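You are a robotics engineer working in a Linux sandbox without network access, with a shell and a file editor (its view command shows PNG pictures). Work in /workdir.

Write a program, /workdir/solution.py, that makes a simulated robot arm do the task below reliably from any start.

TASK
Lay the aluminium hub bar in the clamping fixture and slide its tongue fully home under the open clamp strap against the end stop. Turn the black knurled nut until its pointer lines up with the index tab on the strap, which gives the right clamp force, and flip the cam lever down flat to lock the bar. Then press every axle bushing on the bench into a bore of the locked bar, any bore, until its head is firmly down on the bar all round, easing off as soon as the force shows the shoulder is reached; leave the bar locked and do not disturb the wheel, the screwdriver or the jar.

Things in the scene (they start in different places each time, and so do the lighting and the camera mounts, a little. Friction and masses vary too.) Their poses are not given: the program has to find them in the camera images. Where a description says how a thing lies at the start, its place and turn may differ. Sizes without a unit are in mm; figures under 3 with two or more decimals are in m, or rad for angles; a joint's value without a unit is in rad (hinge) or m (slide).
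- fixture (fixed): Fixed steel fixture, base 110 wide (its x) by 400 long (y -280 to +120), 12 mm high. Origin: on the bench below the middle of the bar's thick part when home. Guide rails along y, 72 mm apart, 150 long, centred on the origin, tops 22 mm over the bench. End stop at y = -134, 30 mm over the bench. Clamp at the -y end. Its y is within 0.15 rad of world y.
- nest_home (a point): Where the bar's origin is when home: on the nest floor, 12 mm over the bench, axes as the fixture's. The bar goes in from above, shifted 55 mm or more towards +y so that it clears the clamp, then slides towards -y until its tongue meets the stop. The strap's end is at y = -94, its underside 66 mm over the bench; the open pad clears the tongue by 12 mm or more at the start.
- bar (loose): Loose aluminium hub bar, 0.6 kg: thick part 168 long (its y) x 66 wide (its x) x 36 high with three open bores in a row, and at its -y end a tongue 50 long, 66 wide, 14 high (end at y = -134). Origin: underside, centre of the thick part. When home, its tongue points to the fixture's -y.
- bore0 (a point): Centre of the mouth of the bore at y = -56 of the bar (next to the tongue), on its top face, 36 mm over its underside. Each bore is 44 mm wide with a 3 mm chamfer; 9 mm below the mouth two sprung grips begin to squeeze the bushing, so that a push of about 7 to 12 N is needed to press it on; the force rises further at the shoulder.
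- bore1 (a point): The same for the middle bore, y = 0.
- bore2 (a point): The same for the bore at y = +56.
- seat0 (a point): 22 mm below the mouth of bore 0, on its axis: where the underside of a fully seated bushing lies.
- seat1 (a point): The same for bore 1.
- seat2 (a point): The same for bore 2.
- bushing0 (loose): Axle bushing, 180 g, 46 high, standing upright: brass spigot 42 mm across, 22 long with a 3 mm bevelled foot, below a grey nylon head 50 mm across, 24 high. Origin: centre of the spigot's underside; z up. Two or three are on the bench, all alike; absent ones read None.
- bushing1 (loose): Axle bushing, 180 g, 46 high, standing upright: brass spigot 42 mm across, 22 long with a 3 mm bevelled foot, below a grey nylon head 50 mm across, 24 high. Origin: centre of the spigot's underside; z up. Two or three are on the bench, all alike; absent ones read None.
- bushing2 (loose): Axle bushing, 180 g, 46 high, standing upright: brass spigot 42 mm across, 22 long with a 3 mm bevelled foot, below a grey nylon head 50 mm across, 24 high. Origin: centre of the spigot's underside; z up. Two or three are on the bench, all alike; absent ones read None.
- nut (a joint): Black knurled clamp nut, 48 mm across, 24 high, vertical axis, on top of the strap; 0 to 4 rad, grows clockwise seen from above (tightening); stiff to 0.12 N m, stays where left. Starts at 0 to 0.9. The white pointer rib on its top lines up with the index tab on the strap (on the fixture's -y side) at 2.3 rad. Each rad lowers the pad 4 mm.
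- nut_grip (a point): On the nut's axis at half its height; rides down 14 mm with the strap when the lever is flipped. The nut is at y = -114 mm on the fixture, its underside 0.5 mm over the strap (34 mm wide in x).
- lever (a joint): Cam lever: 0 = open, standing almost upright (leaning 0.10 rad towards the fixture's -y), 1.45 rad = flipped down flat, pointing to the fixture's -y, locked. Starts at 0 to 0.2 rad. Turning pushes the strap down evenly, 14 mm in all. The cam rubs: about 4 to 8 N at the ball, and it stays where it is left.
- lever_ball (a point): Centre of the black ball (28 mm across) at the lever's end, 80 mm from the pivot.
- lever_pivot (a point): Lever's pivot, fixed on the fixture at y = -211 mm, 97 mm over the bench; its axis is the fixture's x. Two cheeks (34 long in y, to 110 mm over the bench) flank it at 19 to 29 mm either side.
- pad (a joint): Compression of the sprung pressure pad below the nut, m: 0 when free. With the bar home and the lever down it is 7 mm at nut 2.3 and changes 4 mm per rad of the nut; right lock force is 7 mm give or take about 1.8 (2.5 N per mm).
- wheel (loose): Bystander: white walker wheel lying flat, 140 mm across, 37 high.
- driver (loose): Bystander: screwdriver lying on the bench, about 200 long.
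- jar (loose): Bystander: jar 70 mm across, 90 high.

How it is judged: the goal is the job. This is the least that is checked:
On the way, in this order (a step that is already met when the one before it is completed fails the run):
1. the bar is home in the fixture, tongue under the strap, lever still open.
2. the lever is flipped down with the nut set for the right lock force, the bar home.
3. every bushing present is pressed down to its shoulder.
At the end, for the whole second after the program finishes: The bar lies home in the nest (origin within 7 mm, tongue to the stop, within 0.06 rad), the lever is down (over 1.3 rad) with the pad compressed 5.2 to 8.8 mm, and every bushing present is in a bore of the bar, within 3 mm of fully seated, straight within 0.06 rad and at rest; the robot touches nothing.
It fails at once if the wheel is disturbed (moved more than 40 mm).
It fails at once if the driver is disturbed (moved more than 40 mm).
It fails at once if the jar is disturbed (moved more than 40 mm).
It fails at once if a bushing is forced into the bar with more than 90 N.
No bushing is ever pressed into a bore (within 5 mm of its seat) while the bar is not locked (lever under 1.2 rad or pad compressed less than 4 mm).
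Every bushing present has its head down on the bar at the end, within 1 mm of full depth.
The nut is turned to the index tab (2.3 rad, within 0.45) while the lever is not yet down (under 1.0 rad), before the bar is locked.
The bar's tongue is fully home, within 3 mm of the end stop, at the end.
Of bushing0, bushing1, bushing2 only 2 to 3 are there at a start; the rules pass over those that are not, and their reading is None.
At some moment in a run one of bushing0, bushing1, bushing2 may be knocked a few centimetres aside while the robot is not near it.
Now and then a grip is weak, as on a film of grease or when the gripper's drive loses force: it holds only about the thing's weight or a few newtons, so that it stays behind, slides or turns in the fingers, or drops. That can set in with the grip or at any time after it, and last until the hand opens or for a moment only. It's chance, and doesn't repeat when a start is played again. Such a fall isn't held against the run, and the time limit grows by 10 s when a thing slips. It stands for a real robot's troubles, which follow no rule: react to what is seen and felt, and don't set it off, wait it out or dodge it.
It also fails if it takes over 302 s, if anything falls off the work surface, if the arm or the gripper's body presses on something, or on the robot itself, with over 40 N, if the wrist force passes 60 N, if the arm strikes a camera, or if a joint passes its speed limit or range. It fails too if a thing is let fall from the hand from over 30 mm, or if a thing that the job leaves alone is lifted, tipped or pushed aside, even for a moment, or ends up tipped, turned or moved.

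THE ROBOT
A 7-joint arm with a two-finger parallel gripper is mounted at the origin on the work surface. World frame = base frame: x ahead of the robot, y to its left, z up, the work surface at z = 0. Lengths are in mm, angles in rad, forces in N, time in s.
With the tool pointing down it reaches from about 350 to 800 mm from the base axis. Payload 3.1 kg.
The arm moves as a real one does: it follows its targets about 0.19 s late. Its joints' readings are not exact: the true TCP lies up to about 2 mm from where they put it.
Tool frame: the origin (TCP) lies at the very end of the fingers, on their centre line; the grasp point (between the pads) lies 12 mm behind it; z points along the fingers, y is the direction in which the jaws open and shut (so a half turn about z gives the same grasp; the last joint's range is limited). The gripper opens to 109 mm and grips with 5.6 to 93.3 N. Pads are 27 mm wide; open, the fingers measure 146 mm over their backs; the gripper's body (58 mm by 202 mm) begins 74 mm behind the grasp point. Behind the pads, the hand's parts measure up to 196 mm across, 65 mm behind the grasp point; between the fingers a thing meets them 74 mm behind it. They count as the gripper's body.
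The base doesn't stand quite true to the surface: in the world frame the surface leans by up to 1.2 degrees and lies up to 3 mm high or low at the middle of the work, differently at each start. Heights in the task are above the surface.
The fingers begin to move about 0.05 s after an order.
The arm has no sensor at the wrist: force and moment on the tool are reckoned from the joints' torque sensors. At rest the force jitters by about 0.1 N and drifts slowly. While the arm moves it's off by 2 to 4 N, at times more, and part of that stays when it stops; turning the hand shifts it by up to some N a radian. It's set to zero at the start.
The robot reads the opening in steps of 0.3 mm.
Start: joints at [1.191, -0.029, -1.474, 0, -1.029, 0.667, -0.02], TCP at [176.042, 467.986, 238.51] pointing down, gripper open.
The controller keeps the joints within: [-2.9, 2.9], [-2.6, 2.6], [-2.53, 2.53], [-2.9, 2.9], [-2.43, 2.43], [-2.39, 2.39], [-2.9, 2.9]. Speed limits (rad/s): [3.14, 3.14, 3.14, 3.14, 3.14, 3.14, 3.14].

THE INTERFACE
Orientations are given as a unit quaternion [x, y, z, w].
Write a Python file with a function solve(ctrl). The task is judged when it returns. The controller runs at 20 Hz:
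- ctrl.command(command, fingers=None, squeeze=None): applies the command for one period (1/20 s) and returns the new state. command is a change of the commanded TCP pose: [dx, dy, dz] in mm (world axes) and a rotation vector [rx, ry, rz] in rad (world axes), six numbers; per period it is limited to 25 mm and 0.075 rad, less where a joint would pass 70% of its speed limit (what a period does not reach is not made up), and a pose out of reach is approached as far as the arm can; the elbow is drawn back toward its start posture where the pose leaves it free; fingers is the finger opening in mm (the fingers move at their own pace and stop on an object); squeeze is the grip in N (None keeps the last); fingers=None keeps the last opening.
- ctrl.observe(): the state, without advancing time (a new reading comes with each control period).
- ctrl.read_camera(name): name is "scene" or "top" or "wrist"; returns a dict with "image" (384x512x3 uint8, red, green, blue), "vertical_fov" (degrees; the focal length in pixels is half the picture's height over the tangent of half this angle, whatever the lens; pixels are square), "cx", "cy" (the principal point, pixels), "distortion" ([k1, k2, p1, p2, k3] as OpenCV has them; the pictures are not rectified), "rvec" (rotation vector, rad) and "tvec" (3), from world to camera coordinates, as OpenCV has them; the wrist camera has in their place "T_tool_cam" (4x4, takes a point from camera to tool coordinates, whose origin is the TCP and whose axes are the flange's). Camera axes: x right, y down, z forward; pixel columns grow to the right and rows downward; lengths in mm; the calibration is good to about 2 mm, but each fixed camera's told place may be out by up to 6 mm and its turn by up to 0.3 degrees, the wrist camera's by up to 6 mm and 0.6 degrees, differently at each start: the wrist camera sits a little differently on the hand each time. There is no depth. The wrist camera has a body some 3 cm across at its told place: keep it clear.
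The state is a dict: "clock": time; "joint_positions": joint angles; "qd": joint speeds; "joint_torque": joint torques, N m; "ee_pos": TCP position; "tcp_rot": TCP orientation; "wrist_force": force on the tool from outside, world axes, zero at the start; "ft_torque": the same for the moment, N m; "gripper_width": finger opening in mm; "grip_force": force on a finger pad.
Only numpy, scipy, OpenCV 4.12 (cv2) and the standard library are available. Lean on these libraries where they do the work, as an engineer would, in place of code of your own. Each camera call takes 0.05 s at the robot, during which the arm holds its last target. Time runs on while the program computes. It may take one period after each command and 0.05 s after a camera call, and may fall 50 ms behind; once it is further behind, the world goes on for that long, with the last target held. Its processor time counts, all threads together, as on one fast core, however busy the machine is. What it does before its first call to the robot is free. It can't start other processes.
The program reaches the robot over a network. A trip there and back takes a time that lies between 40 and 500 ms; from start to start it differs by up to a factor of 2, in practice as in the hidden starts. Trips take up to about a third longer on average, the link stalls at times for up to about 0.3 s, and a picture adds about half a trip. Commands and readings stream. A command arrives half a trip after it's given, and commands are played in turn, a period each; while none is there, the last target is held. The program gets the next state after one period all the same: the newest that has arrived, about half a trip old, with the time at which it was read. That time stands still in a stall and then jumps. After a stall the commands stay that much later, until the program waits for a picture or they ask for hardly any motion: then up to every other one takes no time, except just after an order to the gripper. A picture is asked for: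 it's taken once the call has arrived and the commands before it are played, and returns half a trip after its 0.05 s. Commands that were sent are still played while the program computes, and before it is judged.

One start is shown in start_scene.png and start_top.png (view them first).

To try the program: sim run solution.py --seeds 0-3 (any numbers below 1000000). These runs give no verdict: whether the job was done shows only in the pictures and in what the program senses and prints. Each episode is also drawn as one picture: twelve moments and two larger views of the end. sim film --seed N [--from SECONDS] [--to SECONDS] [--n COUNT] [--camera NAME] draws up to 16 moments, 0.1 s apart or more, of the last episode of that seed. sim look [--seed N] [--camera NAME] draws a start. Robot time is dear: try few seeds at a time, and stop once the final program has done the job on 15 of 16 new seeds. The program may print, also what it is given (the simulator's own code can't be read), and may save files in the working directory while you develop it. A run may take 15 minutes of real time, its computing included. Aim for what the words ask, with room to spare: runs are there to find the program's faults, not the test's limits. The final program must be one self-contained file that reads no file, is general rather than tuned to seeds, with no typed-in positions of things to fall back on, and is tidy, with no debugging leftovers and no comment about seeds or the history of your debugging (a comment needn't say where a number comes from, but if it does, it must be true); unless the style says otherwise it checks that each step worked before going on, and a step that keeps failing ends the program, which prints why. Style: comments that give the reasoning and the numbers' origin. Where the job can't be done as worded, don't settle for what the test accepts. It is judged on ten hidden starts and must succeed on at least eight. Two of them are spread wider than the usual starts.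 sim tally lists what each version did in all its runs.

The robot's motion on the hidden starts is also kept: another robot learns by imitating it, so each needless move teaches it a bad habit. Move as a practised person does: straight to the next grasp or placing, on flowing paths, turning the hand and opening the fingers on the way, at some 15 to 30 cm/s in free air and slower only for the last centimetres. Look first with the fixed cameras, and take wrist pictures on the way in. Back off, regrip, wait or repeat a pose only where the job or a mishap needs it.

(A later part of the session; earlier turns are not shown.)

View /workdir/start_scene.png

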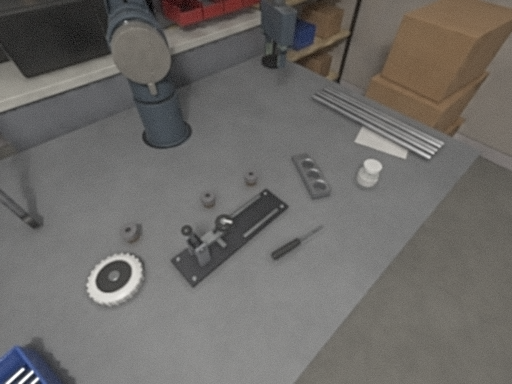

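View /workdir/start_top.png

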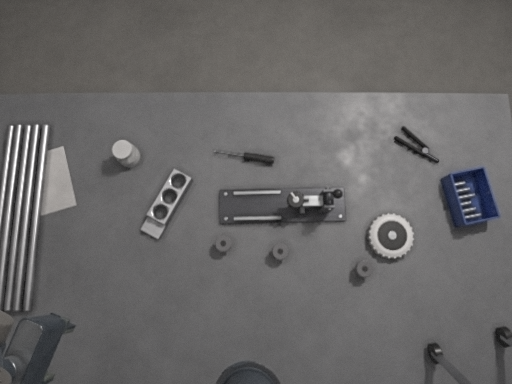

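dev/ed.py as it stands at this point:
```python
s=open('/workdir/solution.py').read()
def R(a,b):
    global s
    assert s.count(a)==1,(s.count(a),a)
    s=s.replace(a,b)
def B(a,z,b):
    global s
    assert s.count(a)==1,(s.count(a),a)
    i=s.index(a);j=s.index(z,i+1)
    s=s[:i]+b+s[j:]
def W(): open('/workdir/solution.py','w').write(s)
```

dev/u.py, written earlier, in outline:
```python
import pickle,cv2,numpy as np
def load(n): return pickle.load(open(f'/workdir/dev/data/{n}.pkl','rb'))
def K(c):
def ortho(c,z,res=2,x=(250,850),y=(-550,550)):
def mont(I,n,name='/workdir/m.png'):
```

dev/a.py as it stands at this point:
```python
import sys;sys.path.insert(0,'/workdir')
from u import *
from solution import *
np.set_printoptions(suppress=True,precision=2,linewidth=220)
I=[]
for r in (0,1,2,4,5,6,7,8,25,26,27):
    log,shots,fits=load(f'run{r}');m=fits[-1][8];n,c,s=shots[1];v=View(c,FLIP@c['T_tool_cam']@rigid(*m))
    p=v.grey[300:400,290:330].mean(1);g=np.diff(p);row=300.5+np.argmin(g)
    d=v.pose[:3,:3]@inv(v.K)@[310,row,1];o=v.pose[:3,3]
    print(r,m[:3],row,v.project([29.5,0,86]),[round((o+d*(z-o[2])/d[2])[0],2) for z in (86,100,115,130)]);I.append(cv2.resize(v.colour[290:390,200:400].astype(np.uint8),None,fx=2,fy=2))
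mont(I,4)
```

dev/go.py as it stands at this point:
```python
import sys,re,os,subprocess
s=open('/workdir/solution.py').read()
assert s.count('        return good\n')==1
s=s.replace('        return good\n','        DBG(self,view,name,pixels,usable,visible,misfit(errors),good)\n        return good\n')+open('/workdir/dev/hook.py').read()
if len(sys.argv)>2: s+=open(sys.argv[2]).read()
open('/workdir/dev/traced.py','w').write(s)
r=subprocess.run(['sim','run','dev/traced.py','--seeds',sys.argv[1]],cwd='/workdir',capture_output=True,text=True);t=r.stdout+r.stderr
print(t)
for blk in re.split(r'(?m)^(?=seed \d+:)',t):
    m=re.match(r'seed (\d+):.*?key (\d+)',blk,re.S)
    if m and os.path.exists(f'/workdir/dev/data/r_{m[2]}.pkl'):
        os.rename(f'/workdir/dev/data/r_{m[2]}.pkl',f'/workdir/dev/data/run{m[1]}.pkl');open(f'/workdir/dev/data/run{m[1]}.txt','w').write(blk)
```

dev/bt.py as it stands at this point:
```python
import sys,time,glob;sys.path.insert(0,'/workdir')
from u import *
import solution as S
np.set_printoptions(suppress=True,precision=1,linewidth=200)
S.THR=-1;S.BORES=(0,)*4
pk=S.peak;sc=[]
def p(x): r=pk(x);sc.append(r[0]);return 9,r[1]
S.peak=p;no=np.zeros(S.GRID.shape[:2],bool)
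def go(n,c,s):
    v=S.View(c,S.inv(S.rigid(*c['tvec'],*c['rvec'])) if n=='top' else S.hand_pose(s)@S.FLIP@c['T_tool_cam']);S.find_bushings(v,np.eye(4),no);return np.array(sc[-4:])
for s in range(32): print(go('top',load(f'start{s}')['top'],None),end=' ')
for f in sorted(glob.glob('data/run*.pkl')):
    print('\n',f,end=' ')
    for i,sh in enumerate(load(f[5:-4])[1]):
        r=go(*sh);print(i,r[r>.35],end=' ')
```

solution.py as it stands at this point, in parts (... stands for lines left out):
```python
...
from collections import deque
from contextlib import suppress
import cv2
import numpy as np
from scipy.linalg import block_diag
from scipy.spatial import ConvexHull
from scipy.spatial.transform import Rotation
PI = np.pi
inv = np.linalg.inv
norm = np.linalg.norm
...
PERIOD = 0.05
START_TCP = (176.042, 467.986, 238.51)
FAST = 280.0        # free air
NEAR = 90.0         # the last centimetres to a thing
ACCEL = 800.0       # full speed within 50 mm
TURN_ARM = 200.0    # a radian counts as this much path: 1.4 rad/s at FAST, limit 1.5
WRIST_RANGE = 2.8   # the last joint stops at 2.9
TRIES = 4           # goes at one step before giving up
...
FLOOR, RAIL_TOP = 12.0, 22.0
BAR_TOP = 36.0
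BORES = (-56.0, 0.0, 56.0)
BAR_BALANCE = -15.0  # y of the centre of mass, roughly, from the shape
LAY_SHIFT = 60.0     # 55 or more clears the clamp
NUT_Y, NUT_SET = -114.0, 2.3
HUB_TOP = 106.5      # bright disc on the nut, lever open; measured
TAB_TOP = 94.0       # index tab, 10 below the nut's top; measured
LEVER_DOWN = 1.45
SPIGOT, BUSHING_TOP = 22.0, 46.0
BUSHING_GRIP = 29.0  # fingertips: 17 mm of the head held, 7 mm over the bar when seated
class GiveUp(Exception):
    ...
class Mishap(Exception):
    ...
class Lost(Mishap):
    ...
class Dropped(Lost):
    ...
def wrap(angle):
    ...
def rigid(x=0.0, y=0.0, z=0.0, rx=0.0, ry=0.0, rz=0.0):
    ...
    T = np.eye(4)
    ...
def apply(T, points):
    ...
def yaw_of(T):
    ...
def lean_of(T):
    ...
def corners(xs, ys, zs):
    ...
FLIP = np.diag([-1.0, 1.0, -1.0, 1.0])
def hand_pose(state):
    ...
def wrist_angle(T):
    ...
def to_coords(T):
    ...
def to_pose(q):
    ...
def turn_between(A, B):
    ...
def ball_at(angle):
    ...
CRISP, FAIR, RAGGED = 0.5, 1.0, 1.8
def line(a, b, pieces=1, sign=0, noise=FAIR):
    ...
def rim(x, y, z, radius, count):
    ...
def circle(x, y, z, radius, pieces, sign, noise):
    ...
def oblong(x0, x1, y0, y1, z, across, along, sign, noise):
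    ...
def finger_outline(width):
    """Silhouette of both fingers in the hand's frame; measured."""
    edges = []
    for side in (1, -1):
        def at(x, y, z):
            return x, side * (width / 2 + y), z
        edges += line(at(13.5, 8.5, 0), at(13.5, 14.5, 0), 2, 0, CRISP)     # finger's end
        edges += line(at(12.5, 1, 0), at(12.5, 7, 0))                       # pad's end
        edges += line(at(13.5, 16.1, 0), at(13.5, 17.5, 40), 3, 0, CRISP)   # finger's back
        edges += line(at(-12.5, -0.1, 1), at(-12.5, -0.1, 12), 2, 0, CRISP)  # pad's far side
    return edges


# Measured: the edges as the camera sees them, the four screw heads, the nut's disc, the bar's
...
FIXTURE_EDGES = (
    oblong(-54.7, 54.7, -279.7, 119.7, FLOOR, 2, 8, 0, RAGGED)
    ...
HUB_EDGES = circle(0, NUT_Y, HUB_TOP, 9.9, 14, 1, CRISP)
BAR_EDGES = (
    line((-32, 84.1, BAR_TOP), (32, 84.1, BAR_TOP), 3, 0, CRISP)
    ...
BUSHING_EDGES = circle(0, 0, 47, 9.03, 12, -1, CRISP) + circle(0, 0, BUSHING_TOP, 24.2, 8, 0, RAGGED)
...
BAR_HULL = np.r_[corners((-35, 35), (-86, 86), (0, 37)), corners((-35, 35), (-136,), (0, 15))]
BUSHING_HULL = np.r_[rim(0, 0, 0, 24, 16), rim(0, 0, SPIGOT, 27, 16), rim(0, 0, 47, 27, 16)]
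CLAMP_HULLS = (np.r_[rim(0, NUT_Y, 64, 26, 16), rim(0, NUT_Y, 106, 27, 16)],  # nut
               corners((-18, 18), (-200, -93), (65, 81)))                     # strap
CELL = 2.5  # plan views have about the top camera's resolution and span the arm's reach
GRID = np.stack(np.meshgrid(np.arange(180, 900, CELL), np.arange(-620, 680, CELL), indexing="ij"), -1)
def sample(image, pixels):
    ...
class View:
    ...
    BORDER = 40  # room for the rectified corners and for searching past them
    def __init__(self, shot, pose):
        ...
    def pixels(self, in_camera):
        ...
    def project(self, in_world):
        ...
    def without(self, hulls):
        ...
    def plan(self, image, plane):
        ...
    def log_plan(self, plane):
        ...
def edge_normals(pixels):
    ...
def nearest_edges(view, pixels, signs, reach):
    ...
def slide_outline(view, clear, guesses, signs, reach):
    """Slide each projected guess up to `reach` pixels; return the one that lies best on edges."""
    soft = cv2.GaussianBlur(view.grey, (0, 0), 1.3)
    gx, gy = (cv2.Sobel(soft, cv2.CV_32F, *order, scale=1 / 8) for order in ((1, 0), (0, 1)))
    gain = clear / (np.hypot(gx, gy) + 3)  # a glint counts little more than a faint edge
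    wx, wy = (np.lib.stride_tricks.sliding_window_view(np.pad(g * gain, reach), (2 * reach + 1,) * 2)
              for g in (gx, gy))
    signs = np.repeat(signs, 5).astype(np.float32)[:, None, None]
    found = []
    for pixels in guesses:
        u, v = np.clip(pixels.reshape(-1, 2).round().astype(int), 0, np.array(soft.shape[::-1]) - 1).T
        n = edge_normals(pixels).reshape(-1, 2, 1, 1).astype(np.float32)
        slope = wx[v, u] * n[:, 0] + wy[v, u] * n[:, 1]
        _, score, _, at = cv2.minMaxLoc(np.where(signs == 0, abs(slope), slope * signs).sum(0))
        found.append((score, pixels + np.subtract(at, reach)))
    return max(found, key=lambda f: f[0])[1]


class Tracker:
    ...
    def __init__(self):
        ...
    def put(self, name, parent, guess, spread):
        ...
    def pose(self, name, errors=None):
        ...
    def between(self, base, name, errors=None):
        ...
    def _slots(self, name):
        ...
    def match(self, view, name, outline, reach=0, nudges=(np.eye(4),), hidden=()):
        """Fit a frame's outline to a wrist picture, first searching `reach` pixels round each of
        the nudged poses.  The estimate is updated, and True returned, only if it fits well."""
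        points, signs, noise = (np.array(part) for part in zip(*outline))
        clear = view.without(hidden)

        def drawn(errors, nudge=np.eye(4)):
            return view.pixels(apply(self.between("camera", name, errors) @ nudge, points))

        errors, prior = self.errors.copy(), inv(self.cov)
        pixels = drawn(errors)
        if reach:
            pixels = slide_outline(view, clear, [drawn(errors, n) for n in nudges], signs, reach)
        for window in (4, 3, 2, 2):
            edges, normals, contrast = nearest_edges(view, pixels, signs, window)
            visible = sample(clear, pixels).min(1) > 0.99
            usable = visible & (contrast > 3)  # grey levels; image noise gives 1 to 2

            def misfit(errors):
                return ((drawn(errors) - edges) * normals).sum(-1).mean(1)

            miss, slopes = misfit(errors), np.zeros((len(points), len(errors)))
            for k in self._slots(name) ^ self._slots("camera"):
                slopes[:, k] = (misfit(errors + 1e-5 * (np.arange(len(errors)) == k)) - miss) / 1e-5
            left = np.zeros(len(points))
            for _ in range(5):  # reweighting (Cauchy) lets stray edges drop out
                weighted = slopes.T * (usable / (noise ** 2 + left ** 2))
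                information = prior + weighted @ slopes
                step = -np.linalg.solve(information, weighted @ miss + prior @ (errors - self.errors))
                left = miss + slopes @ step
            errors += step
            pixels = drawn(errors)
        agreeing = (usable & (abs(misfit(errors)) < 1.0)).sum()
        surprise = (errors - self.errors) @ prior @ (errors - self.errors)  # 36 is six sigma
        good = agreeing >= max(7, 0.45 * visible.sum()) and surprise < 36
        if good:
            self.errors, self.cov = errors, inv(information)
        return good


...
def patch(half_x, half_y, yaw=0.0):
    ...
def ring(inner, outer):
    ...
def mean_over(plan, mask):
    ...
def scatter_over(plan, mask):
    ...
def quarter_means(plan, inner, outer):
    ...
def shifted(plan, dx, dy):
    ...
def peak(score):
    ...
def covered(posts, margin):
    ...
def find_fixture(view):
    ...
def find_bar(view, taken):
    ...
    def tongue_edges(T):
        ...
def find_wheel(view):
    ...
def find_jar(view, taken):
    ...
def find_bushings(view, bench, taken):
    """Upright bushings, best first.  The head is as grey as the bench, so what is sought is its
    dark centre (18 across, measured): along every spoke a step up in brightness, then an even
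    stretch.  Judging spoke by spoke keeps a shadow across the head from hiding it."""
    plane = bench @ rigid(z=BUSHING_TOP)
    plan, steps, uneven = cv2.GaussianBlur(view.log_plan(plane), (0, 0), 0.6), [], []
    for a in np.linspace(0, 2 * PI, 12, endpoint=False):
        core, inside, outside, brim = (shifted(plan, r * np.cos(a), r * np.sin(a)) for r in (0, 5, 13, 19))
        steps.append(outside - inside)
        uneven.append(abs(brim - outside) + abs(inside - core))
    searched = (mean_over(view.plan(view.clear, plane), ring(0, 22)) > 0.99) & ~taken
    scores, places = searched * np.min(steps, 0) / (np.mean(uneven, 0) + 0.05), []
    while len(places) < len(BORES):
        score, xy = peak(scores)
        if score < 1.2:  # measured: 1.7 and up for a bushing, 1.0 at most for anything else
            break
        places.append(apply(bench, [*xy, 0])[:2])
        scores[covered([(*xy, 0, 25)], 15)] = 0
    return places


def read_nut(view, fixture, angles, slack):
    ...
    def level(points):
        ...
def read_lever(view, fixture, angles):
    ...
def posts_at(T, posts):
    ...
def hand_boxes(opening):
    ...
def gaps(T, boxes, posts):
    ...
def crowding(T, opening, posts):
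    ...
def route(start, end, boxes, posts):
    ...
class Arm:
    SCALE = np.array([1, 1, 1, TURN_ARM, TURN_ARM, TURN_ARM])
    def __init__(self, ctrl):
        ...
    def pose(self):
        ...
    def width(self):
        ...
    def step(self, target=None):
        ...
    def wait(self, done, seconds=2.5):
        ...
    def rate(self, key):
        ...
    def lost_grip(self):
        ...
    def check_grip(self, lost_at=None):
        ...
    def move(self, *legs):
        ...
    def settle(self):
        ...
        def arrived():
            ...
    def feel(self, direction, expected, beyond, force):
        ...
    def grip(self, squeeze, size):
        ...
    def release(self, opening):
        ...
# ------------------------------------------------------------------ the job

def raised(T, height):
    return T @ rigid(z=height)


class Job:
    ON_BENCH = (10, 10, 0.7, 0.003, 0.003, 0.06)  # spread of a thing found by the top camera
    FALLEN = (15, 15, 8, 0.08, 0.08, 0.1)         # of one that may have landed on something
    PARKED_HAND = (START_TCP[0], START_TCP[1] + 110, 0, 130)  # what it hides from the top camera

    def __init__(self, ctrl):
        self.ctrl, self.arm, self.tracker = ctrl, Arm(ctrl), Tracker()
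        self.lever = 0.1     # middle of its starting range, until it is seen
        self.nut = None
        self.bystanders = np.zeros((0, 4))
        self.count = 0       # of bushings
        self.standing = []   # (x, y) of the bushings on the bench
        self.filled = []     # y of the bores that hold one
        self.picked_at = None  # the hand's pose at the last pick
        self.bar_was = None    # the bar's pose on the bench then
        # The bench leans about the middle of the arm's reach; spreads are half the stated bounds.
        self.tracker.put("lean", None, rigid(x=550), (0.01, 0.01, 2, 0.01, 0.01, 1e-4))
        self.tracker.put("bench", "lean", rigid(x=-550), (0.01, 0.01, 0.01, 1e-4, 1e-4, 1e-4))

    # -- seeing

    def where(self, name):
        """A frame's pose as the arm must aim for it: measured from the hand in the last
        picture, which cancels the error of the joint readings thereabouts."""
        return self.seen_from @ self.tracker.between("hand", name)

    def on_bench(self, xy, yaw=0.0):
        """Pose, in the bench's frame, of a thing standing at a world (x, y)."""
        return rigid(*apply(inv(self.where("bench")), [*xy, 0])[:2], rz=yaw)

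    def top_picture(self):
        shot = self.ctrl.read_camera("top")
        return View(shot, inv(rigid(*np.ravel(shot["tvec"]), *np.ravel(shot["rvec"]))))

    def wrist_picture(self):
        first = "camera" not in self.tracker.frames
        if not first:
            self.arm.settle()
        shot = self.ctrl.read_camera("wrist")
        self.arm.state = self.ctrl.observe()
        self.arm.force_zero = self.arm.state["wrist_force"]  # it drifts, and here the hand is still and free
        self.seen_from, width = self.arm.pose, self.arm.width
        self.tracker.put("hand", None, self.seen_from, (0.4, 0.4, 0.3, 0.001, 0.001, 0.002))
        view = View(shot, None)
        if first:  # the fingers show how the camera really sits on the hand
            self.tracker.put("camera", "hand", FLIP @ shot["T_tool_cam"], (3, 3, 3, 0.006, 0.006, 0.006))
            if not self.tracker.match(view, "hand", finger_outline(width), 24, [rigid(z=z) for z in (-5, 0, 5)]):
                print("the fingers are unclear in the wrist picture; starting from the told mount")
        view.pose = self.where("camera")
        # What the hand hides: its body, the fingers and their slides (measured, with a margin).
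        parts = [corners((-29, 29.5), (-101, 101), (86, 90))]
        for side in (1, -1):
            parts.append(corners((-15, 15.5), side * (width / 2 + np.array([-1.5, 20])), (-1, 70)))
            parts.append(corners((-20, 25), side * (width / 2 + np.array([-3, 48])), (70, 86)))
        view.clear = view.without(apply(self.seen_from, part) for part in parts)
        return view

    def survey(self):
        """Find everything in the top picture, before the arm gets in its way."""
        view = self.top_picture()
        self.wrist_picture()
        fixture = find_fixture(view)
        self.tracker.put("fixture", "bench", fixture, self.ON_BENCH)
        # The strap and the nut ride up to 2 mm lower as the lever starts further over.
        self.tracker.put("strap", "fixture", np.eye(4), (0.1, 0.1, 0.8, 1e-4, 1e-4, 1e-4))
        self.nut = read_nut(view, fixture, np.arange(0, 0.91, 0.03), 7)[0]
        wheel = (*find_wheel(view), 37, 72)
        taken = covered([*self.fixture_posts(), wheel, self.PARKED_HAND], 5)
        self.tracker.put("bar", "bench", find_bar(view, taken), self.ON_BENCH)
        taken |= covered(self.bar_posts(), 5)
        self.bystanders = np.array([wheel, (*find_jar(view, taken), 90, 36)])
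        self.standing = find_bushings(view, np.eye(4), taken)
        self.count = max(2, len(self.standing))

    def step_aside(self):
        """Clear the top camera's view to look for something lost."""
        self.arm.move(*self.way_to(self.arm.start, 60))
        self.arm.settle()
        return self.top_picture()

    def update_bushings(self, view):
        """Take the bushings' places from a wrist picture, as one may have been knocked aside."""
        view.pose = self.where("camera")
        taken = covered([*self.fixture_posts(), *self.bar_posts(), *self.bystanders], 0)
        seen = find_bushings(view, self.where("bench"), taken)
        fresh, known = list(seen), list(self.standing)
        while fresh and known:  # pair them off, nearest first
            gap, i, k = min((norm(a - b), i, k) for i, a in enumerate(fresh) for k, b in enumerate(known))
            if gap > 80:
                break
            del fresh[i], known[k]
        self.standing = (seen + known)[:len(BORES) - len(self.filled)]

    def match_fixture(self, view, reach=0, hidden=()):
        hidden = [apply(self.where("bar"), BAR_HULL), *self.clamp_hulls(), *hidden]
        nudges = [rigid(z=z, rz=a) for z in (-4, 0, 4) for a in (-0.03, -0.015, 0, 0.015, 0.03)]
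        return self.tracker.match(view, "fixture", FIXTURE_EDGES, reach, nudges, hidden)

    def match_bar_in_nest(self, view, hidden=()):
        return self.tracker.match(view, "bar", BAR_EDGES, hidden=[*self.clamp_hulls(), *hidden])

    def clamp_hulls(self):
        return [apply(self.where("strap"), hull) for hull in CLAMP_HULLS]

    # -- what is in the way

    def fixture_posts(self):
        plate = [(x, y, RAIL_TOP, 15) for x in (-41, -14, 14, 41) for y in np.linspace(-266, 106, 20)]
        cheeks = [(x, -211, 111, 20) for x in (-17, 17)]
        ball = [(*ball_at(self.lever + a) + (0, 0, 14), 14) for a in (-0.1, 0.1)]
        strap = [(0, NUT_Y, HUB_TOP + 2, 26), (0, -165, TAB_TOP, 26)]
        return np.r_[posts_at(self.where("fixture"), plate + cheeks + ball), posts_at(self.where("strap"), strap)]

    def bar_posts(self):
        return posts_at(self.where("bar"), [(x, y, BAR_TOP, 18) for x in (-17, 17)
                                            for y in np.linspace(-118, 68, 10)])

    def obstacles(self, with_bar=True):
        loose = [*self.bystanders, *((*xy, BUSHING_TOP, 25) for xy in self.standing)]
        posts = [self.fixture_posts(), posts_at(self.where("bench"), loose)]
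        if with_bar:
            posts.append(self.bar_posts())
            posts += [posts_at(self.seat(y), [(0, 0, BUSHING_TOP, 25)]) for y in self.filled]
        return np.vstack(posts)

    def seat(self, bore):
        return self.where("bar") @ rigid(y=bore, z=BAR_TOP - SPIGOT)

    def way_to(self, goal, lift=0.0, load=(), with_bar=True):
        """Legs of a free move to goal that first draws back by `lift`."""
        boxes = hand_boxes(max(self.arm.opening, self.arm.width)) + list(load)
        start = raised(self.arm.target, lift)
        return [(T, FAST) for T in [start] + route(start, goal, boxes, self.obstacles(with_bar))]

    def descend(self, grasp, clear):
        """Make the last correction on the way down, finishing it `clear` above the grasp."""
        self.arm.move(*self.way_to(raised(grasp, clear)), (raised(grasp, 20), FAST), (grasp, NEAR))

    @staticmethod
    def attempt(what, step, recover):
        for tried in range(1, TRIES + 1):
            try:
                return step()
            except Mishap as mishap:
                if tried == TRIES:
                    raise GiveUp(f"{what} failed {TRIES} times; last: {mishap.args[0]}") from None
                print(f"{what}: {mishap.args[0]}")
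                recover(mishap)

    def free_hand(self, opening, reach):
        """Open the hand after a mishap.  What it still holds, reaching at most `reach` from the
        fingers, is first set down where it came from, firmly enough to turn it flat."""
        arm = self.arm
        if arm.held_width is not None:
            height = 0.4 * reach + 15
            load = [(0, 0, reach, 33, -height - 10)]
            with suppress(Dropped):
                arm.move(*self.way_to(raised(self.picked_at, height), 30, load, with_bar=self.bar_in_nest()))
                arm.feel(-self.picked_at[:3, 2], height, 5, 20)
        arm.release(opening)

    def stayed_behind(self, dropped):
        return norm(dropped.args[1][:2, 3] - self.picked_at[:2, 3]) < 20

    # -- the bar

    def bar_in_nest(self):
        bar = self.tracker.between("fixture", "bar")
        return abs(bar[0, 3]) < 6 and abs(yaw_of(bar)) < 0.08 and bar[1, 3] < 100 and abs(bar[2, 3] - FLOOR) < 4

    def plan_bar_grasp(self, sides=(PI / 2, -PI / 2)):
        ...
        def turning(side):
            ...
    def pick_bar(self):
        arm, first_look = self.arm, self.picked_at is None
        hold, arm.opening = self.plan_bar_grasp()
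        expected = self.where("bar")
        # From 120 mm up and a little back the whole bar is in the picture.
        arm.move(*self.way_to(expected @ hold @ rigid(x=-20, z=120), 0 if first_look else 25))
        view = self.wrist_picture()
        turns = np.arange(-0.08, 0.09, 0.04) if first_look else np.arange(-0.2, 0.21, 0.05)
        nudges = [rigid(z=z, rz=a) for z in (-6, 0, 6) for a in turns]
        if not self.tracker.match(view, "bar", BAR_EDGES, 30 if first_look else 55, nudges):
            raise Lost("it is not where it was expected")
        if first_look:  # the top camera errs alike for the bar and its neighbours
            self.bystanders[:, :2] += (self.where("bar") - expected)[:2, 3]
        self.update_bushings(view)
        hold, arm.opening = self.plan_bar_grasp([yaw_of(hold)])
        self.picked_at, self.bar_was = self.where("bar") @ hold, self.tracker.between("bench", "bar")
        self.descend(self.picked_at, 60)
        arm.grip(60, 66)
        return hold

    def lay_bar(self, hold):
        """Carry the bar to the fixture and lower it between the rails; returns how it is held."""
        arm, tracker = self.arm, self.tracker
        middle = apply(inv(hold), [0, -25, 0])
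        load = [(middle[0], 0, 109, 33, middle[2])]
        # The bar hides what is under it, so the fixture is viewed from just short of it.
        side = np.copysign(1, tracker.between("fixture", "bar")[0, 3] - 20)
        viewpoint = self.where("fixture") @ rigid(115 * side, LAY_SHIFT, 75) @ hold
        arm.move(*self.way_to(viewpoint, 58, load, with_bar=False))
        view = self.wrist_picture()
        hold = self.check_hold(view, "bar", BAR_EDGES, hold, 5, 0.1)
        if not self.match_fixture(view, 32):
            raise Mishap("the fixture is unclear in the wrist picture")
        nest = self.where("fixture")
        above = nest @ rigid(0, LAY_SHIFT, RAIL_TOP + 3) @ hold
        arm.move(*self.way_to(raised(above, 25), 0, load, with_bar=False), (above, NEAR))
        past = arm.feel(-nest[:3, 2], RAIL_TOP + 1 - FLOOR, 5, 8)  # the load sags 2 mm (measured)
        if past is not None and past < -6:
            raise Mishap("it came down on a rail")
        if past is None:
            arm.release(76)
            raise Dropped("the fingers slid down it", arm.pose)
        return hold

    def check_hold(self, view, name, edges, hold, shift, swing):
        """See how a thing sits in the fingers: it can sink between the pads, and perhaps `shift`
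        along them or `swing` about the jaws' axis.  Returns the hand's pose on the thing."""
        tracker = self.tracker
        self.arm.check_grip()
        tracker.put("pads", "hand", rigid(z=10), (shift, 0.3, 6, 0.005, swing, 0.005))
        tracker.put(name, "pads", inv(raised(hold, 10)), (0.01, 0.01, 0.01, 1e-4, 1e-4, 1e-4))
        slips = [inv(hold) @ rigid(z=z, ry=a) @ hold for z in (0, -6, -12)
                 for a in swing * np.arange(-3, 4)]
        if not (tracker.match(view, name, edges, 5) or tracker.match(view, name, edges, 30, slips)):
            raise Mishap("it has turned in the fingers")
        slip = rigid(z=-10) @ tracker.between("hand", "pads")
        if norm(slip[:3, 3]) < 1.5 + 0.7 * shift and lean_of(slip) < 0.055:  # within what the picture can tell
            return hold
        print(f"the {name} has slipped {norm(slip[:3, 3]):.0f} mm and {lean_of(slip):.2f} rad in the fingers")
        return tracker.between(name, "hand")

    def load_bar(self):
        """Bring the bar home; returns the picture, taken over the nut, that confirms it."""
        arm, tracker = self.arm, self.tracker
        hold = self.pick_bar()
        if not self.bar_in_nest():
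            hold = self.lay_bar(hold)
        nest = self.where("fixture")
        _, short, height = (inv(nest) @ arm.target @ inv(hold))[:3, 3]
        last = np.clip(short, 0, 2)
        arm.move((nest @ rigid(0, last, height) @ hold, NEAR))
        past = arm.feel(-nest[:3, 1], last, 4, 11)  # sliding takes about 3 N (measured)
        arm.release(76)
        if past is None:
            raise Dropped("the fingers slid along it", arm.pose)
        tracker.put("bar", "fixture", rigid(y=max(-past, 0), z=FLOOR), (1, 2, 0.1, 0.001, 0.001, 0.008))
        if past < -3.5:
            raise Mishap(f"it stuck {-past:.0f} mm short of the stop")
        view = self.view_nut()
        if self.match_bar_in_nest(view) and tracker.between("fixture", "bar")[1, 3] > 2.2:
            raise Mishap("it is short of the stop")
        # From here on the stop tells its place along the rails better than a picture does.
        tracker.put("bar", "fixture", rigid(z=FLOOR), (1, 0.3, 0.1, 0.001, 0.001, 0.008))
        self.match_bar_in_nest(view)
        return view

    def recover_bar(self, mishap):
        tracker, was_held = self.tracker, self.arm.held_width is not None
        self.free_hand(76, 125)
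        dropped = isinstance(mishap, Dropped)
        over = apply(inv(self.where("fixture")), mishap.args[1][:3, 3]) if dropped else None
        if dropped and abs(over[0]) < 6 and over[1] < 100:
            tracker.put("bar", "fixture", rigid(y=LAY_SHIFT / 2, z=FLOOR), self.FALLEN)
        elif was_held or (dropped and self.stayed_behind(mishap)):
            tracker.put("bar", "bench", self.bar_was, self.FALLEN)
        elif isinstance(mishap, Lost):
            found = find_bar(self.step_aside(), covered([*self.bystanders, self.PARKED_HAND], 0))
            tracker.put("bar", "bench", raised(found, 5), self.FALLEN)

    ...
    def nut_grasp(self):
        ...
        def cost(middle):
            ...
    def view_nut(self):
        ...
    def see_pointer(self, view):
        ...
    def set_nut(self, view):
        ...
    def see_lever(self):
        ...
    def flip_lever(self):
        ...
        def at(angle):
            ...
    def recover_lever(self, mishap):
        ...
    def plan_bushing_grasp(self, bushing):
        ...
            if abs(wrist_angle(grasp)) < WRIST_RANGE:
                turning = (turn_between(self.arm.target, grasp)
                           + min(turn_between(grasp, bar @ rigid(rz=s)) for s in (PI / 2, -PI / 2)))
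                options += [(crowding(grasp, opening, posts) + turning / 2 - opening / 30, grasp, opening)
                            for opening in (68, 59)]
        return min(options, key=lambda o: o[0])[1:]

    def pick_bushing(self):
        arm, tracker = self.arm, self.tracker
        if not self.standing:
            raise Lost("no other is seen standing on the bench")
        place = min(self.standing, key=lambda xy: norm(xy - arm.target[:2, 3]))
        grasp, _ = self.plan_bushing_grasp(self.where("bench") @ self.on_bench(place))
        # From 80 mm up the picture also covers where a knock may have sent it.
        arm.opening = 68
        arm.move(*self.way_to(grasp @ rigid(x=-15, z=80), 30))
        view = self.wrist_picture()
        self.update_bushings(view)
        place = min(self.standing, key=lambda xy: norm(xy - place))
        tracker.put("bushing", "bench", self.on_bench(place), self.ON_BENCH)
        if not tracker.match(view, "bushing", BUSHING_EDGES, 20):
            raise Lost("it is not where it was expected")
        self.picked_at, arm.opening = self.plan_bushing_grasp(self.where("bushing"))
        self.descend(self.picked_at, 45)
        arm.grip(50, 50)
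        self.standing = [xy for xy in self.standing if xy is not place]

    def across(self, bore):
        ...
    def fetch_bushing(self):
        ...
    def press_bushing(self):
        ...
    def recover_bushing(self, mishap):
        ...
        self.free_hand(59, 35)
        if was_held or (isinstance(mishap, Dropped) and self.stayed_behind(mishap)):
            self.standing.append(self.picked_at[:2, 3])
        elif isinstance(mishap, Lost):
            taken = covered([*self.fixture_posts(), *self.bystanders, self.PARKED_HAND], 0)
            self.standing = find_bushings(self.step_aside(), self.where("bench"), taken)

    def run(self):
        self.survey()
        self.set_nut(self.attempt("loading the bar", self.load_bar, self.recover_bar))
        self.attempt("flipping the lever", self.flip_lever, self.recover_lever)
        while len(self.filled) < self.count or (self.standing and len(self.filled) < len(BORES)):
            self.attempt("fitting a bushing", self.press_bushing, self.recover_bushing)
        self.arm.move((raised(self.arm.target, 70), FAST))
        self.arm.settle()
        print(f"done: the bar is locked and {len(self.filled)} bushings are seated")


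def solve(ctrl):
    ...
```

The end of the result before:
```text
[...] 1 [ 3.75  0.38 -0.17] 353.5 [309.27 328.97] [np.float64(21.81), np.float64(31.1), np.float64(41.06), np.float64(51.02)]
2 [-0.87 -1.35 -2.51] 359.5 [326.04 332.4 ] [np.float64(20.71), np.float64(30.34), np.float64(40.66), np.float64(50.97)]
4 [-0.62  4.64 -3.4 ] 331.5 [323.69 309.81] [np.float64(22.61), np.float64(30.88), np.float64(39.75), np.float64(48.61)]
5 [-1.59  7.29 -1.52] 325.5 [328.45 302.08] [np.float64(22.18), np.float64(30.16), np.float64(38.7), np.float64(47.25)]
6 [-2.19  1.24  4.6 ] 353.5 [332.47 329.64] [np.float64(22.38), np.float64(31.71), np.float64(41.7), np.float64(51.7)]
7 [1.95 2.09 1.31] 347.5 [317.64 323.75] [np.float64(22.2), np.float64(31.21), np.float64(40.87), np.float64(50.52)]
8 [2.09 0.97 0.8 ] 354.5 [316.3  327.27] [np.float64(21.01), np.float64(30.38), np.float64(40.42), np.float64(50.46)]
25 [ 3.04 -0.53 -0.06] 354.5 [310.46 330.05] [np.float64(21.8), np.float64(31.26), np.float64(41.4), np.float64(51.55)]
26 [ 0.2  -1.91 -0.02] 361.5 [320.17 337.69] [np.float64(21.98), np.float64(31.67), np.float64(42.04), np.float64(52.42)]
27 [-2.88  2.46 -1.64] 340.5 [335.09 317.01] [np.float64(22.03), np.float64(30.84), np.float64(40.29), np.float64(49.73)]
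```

```bash
cd /workdir/dev; python3 - <<'E'
from ed import *
R('parts = [corners((-29, 29.5), (-101, 101), (86, 90))]','parts = [corners((-29, 28.7), (-101, 101), (86, 94))]')
R('''    return edges


# Measured''','''    return edges + line((27.2, -30, 94), (27.2, 30, 94), 4, 0, RAGGED)  # the body's edge


# Measured''')
R('"""Silhouette of both fingers in','"""Silhouette of the fingers and the body in')
B('    wx, wy = (np.lib','    signs = np.repeat','''    wx, wy, seen = (np.lib.stride_tricks.sliding_window_view(np.pad(image, reach), (2 * reach + 1,) * 2)
                    for image in (gx * gain, gy * gain, clear))
''')
R('''        _, score, _, at = cv2.minMaxLoc(np.where(signs == 0, abs(slope), slope * signs).sum(0))
''','''        # A point in sight has to earn its place, or sliding more of them into sight would pay.
        merit = np.where(signs == 0, abs(slope), slope * signs) - 0.45 * seen[v, u]
        _, score, _, at = cv2.minMaxLoc(merit.sum(0))
''')
B('        agreeing = (usable','        if good:','''        agree = usable & (abs(misfit(errors)) < np.maximum(1.0, 0.8 * noise))
        # Edges must agree whichever way they face: long ones also fit when slid along themselves.
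        facing = (normals[:, 2] @ rim(0, 0, 0, 1, 36)[:, :2].T) ** 2
        surprise = (errors - self.errors) @ prior @ (errors - self.errors)  # 36 is six sigma
        good = (agree.sum() >= max(7, 0.45 * visible.sum()) and surprise < 36
                and (agree @ facing > 0.3 * (visible @ facing)).all())
''')
B('    def check_hold(','    def load_bar','''    def check_hold(self, view, name, edges, hold, shift, swing):
        """See how a thing sits in the fingers: it may have sunk between the pads, `shift`ed along
        them or `swing`ed about the jaws' axis (both spreads).  Returns the hand's pose on it."""
        tracker = self.tracker
        self.arm.check_grip()
        tracker.put("pads", "hand", rigid(z=10), (0.6, 0.3, 0.8, 0.004, 0.005, 0.004))
        tracker.put(name, "pads", inv(raised(hold, 10)), self.EXACT)
        if tracker.match(view, name, edges) and abs(tracker.between("hand", "pads")[2, 3] - 10) < 2.5:
            return hold
        tracker.put("pads", "hand", rigid(z=10), (shift, 0.3, 6, 0.004, swing, 0.004))
        slips = [inv(hold) @ rigid(z=z, ry=a) @ hold for z in (0, -6, -12) for a in swing * np.arange(-4, 5)]
        if not tracker.match(view, name, edges, 30, slips):
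            raise Mishap("it has turned in the fingers")
        print(f"the {name} has slipped in the fingers; allowing for it")
        return tracker.between(name, "hand")

''')
R('''it may have sunk between the pads, `shift`ed along
        them or `swing`ed about the jaws' axis (both spreads).  Returns the hand's pose on it."""''','''as gripped, or else sunk between the pads, moved
        along them by about `shift` or turned by about `swing`.  Returns the hand's pose on it."""''')
R('''    ON_BENCH = (''','''    EXACT = (0.01, 0.01, 0.01, 1e-4, 1e-4, 1e-4)  # spread of a frame that is known
    ON_BENCH = (''')
R('# spread of a thing found','# of a thing found')
R('rigid(x=-550), (0.01, 0.01, 0.01, 1e-4, 1e-4, 1e-4))','rigid(x=-550), self.EXACT)')
W()
E
cat > replay.py <<'E'
# replays the vision of the first pictures of stored runs
import sys,glob;sys.path.insert(0,'/workdir')
from u import *
np.set_printoptions(suppress=True,precision=1,linewidth=220)
src=open('/workdir/solution.py').read().replace('        return good\n','        OUT.append("%s%s %d/%d s%.0f f%.2f"%(name[:3],"" if good else " BAD",agree.sum(),visible.sum(),surprise,((agree@facing)/(visible@facing+1e-9)).min()))\n        return good\n')
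OUT=[];exec(src)
class C:
    def observe(s): return s.st
    def read_camera(s,n): n,c,s.st=s.sh.pop(0);return c
Arm.move=lambda s,*l:setattr(s,'target',l[-1][0]);Arm.settle=Arm.grip=Arm.release=lambda *a:None;Arm.feel=lambda *a:0
for f in sorted(glob.glob('data/run*.pkl'),key=lambda f:int(f[8:-4])):
    log,shots,fits=load(f[5:-4]);k=next(i for i,s in enumerate(shots) if s[2]['grip_force']>1)
    c=C();c.sh=shots[:2]+shots[k-1:k+1];c.st=shots[0][2];j=Job(c);OUT.clear()
    try: j.survey();j.lay_bar(j.pick_bar())
    except Mishap as m: OUT.append(str(m))
    F=[x for x in fits if x[1]=='fixture'][-1][7];d=inv(F)@j.where('fixture');t=j.tracker
    print(f[8:-4],' | '.join(OUT),d[:3,3],'%.3f'%yaw_of(d),t.errors[t.frames['pads'][2]][[0,2,4]]*[1,1,1e3] if 'pads' in t.frames else '')
E
python3 replay.py
```

```text
0 han 20/20 s2 f1.00 | bar 49/59 s2 f0.74 | bar 26/31 s2 f0.78 | fix 16/16 s1 f1.00 [ 0.3 -1.5 -1.7] 0.003 [ 0.3 -1.   1.6]
1 han 20/20 s3 f1.00 | bar 61/67 s3 f0.90 | bar 29/33 s3 f0.75 | fix 34/34 s3 f1.00 [-0.6 -1.3  0.3] -0.001 [-0.6 -0.6  3.6]
2 han 20/20 s2 f1.00 | bar 63/67 s4 f0.86 | bar 29/33 s0 f0.81 | fix 27/27 s3 f1.00 [-0.9 -0.9  0.7] -0.003 [-0.1 -0.2 -0.6]
3 han 19/20 s2 f0.84 | bar 59/67 s1 f0.84 | bar 19/27 s2 f0.53 | fix 24/26 s1 f0.91 [-0.1 13.  -0.2] 0.003 [0.5 0.5 0.3]
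4 han 20/20 s5 f1.00 | bar 52/57 s1 f0.87 | bar 24/29 s2 f0.77 | fix 25/25 s1 f1.00 [-0.2 -1.2 -0.8] -0.003 [0.7 0.1 0.1]
5 han 20/20 s5 f1.00 | bar 55/57 s2 f0.92 | bar 17/25 s1 f0.63 | fix 26/26 s1 f1.00 [-0.7 -1.   0.2] -0.005 [0.5 0.5 0.9]
6 han 19/20 s3 f0.93 | bar 62/67 s3 f0.89 | bar 19/27 s2 f0.56 | fix 27/27 s1 f1.00 [ 0.3 -1.2 -0.4] -0.001 [ 0.6 -0.1  2.3]
7 han 20/20 s2 f1.00 | bar 52/57 s2 f0.88 | bar 26/30 s1 f0.79 | fix 24/24 s1 f1.00 [-0.1 -0.7  0. ] -0.001 [ 0.1  0.5 -0.6]
8 han 19/20 s2 f0.93 | bar 66/67 s1 f0.97 | bar 28/33 s1 f0.81 | fix 26/26 s4 f1.00 [-0.9 -0.9 -0.6] -0.005 [-0.1 -0.4  2.3]
25 han 18/20 s3 f0.70 | bar 58/62 s1 f0.90 | bar 24/31 s3 f0.67 | fix 23/25 s1 f0.90 [ 0.1 -0.5 -0.2] -0.002 [-0.6 -0.9  1.7]
26 han 18/20 s1 f0.86 | bar 62/67 s1 f0.89 | bar 26/31 s1 f0.78 | fix 21/25 s0 f0.80 [-1.4 -0.2  1.1] -0.007 [ 0.2 -0.8  1.2]
27 han 20/20 s3 f1.00 | bar 58/63 s1 f0.88 | bar 22/29 s2 f0.69 | fix 20/21 s3 f0.88 [ 0.3 -0.8  0.2] -0.001 [-0.8  0.1 -0.2]
```

```bash
cd /workdir/dev; python3 - <<'E'
from ed import *
B('    def update_bushings','        fresh, known','''    def loose_bushings(self, view):
        view.clear = view.without(apply(self.seat(y), BUSHING_HULL) for y in self.filled)
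        return find_bushings(view, self.where("bench"), covered([*self.bystanders, self.PARKED_HAND], 0))

    def update_bushings(self, view):
        """Take the bushings' places from a wrist picture, as one may have been knocked aside."""
        view.pose = self.where("camera")
        seen = self.loose_bushings(view)
''')
R('ring(0, 22)) > 0.99','ring(0, 19)) > 0.99')
R('if gap > 80:','if gap > 100:')
B('    def pick_bushing(self):','    def run(self)','''    def view_bushing(self):
        """Go to the nearest loose bushing and measure it; returns its entry in `standing`."""
        arm, tracker = self.arm, self.tracker
        if not self.standing:
            raise Lost("no other is seen standing on the bench")
        place = min(self.standing, key=lambda xy: norm(xy - arm.target[:2, 3]))
        grasp, _ = self.plan_bushing_grasp(self.where("bench") @ self.on_bench(place))
        arm.opening = 68
        # The first viewpoint covers most places a knock can send it; the second is for the rest.
        for height, lift in ((95, 30), (210, 0)):
            arm.move(*self.way_to(grasp @ rigid(x=-35, z=height), lift))
            view = self.wrist_picture()
            self.update_bushings(view)
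            place = min(self.standing, key=lambda xy: norm(xy - place))
            # One that fell on the fixture stands higher; its size in the picture tells how high.
            fell = norm(self.fixture_posts()[:, :2] - place, axis=1).min() < 28
            spread, levels = ((15, 15, 25, 0.02, 0.02, 0.01), range(0, 49, 12)) if fell else (self.ON_BENCH, [0])
            tracker.put("bushing", "bench", self.on_bench(place), spread)
            if tracker.match(view, "bushing", BUSHING_EDGES, 35, [rigid(z=z) for z in levels]):
                return place
        raise Lost("it is not where it was expected")

    def across(self, bore):
        """The hand's turn at a bore: jaws across the row, whichever way round is nearer."""
        return min((rigid(rz=s) for s in (PI / 2, -PI / 2)),
                   key=lambda turn: turn_between(self.arm.target, self.seat(bore) @ turn))

    def fetch_bushing(self):
        """Bring a bushing to the mouth of the free bore that is quickest to reach; returns that bore."""
        arm, hold = self.arm, rigid(z=BUSHING_GRIP)
        place = self.view_bushing()
        self.picked_at, arm.opening = self.plan_bushing_grasp(self.where("bushing"))
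        self.descend(self.picked_at, 45)
        arm.grip(50, 50)
        self.standing = [xy for xy in self.standing if xy is not place]
        load = [(0, 0, 22, 22, -BUSHING_GRIP)]
        ways = {y: self.way_to(raised(self.seat(y), SPIGOT + 18) @ self.across(y) @ hold, 35, load)
                for y in BORES if y not in self.filled}
        bore = min(ways, key=lambda y: norm(np.diff([T[:3, 3] for T, _ in ways[y]], axis=0), axis=1).sum())
        arm.move(*ways[bore])
        view = self.wrist_picture()
        hold = self.check_hold(view, "bushing", BUSHING_EDGES, hold, 0.7, 0.01)  # it hangs plumb
        hidden = [apply(T, BUSHING_HULL) for T in [self.where("bushing"), *map(self.seat, self.filled)]]
        self.match_fixture(view, hidden=hidden)
        self.tracker.match(view, "strap", HUB_EDGES, hidden=hidden)
        self.match_bar_in_nest(view, hidden)
        arm.move((raised(self.seat(bore), SPIGOT) @ self.across(bore) @ hold, NEAR))
        return bore

    def press_bushing(self):
        """Press until the shoulder is felt at the right depth.  If it is not, the fingers have
        slid: see how far the bushing still stands out, and grip it anew."""
        arm, tracker = self.arm, self.tracker
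        bore, proud = self.fetch_bushing(), SPIGOT
        for tried in range(TRIES):
            if tried:
                print(f"pressing a bushing: it stands {proud:.1f} mm proud; gripping it anew")
                arm.move((raised(self.seat(bore), proud + BUSHING_GRIP) @ self.across(bore), NEAR))
                arm.grip(60, 50)
            # The grips take up to 12 N and the reading is good to 4, so 20 N is the shoulder.
            past = arm.feel(-self.seat(bore)[:3, 2], proud, 3, 20 + 3 * tried)
            if past is not None and past < 5 - SPIGOT:
                raise Mishap("it met the bore's rim")
            arm.release(68)
            if past is not None and past > -2.5:  # the depth is known to about 2 mm
                self.filled.append(bore)
                return
            view = self.wrist_picture()
            tracker.put("bushing", "bar", rigid(y=bore, z=BAR_TOP - SPIGOT), (0.7, 0.7, 10, 0.01, 0.01, 0.01))
            if not tracker.match(view, "bushing", BUSHING_EDGES, 12, [rigid(z=z) for z in (0, 7, 14, 21)]):
                raise Lost("it is not in the bore")
            proud = max(0, tracker.between("bar", "bushing")[2, 3] - (BAR_TOP - SPIGOT))
        raise GiveUp(f"a bushing stays {proud:.1f} mm short of its seat")

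    def recover_bushing(self, mishap):
        was_held = self.arm.held_width is not None
        self.free_hand(59, 35)
        if was_held:
            self.standing.append(self.picked_at[:2, 3])
        elif isinstance(mishap, Dropped):
            self.standing.append(mishap.args[1][:2, 3])
        elif isinstance(mishap, Lost):
            self.standing = self.loose_bushings(self.step_aside())

''')
B('    def stayed_behind','    # -- the bar','')
R('(dropped and self.stayed_behind(mishap)):','(dropped and norm(mishap.args[1][:2, 3] - self.picked_at[:2, 3]) < 20):  # stayed behind')
R('''            view = self.wrist_picture()
            tracker.put("bushing", "bar"''','''            arm.move((raised(self.seat(bore), BUSHING_GRIP + 13) @ self.across(bore), NEAR))  # where the grips hold it
            view = self.wrist_picture()
            tracker.put("bushing", "bar"''')
W()
E
cat > inj_drop.py <<'E'

_cmd=Rec.command
def command(s,cmd,**k):
    j=s.job;a=j.arm; s.n=getattr(s,'n',0); s.done=getattr(s,'done',set())
    if len(j.filled) not in s.done and a.held_width and abs(a.held_width-49)<1.2 and j.lever>1:
        x,y,z=apply(inv(j.where('fixture')),a.target[:3,3])
        if z>80 and np.hypot(x,max(0,abs(y)-56))<(62,10,40)[len(j.filled)]: s.n=3; s.done.add(len(j.filled))
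    if s.n: s.n-=1; k['fingers']=53
    return _cmd(s,cmd,**k)
Rec.command=command
TRIES=3
E
cd ..; python3 dev/go.py 9-11 dev/inj_drop.py | grep -v "match .* ok\|match strap\|match fixture\|read_"
```

```text
seed 9: ran (89.06 s, 1.85 s of it while the program computed)
  peaks (forces smoothed over 0.04 s; joint_speed as a share of its limit): {'wrist_N': 32.07, 'joint_speed': 0.46}
  printed:
      4.8 grip (65.7, 60.0)
      8.1 check_hold [0.44 0.03 0.6  0.61 0.47 1.84]
      11.0 feel (0.63, 'dur 1.8', 'dF', array([-2.54,  0.82, 15.98]))
      12.7 feel (-1.86, 'dur 0.9', 'dF', array([-1.29,  8.99,  0.78]))
      16.8 grip (47.3, 35.0)
      22.6 grip (26.9, 25.0)
      25.2 feel (0.57, 'dur 1.5', 'dF', array([-1.98,  1.5 ,  9.46]))
      30.1 grip (49.5, 27.6)
    fitting a bushing: it slipped out of the fingers
      34.8 #9 match bushing BAD 6/13/20 [0. 0. 0.] [0. 0. 0.]
      36.4 #10 match bushing BAD 7/14/20 [0. 0. 0.] [0. 0. 0.]
    fitting a bushing: it is not where it was expected
      45.1 grip (49.2, 50.0)
      47.2 check_hold [-0.07  0.16  0.31 -0.27  0.72  0.  ]
      47.3 #13 match bar BAD 5/8/8 [-1.19  0.01  0.  ] [-0.09 -0.1   1.43]
      50.1 feel (-0.7, 'dur 2.5', 'dF', array([-3.34, -1.68, 21.67]))
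      55.2 grip (49.2, 50.0)
    fitting a bushing: it slipped out of the fingers
      61.0 grip (51.1, 50.0)
      62.3 #17 match bushing BAD 4/12/12 [0. 0. 0.] [0. 0. 0.]
      62.4 #17 match bushing BAD 6/12/12 [0. 0. 0.] [0. 0. 0.]
    fitting a bushing: it has turned in the fingers
      66.4 feel (0.69, 'dur 3.1', 'dF', array([-7.18, -0.61, 18.85]))
      70.9 grip (50.8, 50.0)
      72.2 #19 match bushing BAD 7/13/13 [0. 0. 0.] [0. 0. 0.]
    the bushing has slipped in the fingers; allowing for it
      72.3 check_hold [ 1.01 -1.09  4.67  1.48  1.99 -0.  ]
      72.3 #19 match bar BAD 5/12/12 [-1.2  0.   0. ] [-0.08 -0.1   1.48]
      75.2 feel (-4.04, 'dur 2.5', 'dF', array([ 0.39,  0.85, 23.54]))
    pressing a bushing: it stands 4.2 mm proud; gripping it anew
      77.7 grip (49.7, 59.2)
      78.4 feel (-3.8, 'dur 0.8', 'dF', array([-4.7 ,  1.39, 27.56]))
    pressing a bushing: it stands 2.5 mm proud; gripping it anew
      81.0 grip (50.0, 60.6)
      81.8 feel (-1.96, 'dur 0.8', 'dF', array([-6.34, -0.12, 30.92]))
    fitting a bushing: no other is seen standing on the bench
    fitting a bushing: no other is seen standing on the bench
    giving up: fitting a bushing failed 3 times; last: no other is seen standing on the bench
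      mount [-2.68  1.38  2.37 -4.22  0.49 -1.68] lean [-1.99 -6.85 15.91]
    key 180023
seed 10: ran (43.46 s, 1.11 s of it while the program computed)
  peaks (forces smoothed over 0.04 s; joint_speed as a share of its limit): {'wrist_N': 17.12, 'joint_speed': 0.47}
  printed:
      5.4 grip (65.7, 60.0)
      8.7 check_hold [-0.12 -0.05 -0.11  1.06  1.94  1.49]
      11.8 feel (1.39, 'dur 2.0', 'dF', array([-1.63,  0.97, 11.93]))
      13.6 feel (-2.03, 'dur 0.9', 'dF', array([-0.42, 11.91,  0.58]))
      17.7 grip (47.3, 35.0)
      23.5 grip (26.9, 25.0)
      26.2 feel (0.64, 'dur 1.6', 'dF', array([-1.67,  0.9 ,  7.35]))
      31.3 grip (49.5, 27.2)
    fitting a bushing: it slipped out of the fingers
    fitting a bushing: the fingers closed to 41 mm, not 50
    giving up: fitting a bushing failed 3 times; last: the fingers closed to 41 mm, not 50
      mount [ 3.05 -0.05 -3.38  1.23  5.99  3.17] lean [ 0.94  6.78 15.09]
    key 364423
seed 11: stopped at 33.82 s: the force at the wrist passed 60 N (33.82 s, 1.03 s of it while the program computed)
  peaks (forces smoothed over 0.04 s; joint_speed as a share of its limit): {'wrist_N': 60.69, 'joint_speed': 0.48}
  printed:
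      5.0 grip (65.7, 60.0)
      7.5 check_hold [-0.26  0.1  -0.5  -0.05  0.53  0.18]
      10.6 feel (1.21, 'dur 1.9', 'dF', array([-3.88, -0.55, 14.7 ]))
      12.3 feel (-0.93, 'dur 1.0', 'dF', array([ 0.87,  8.3 , -3.77]))
      16.0 grip (47.3, 35.0)
      21.8 grip (26.9, 25.0)
      24.3 feel (0.96, 'dur 1.5', 'dF', array([-1.25,  0.43,  6.59]))
      28.6 grip (49.2, 50.0)
    fitting a bushing: it slipped out of the fingers
      mount [-0.83 -1.74 -3.12  0.08 -5.87 -3.58] lean [-3.45 -6.39 -5.73]
    key 314659
seed 9 drawn, picture: /workdir/pics/film_51_9.png
seed 10 drawn, picture: /workdir/pics/film_51_10.png
seed 11 drawn, picture: /workdir/pics/film_51_11.png
3 run
```

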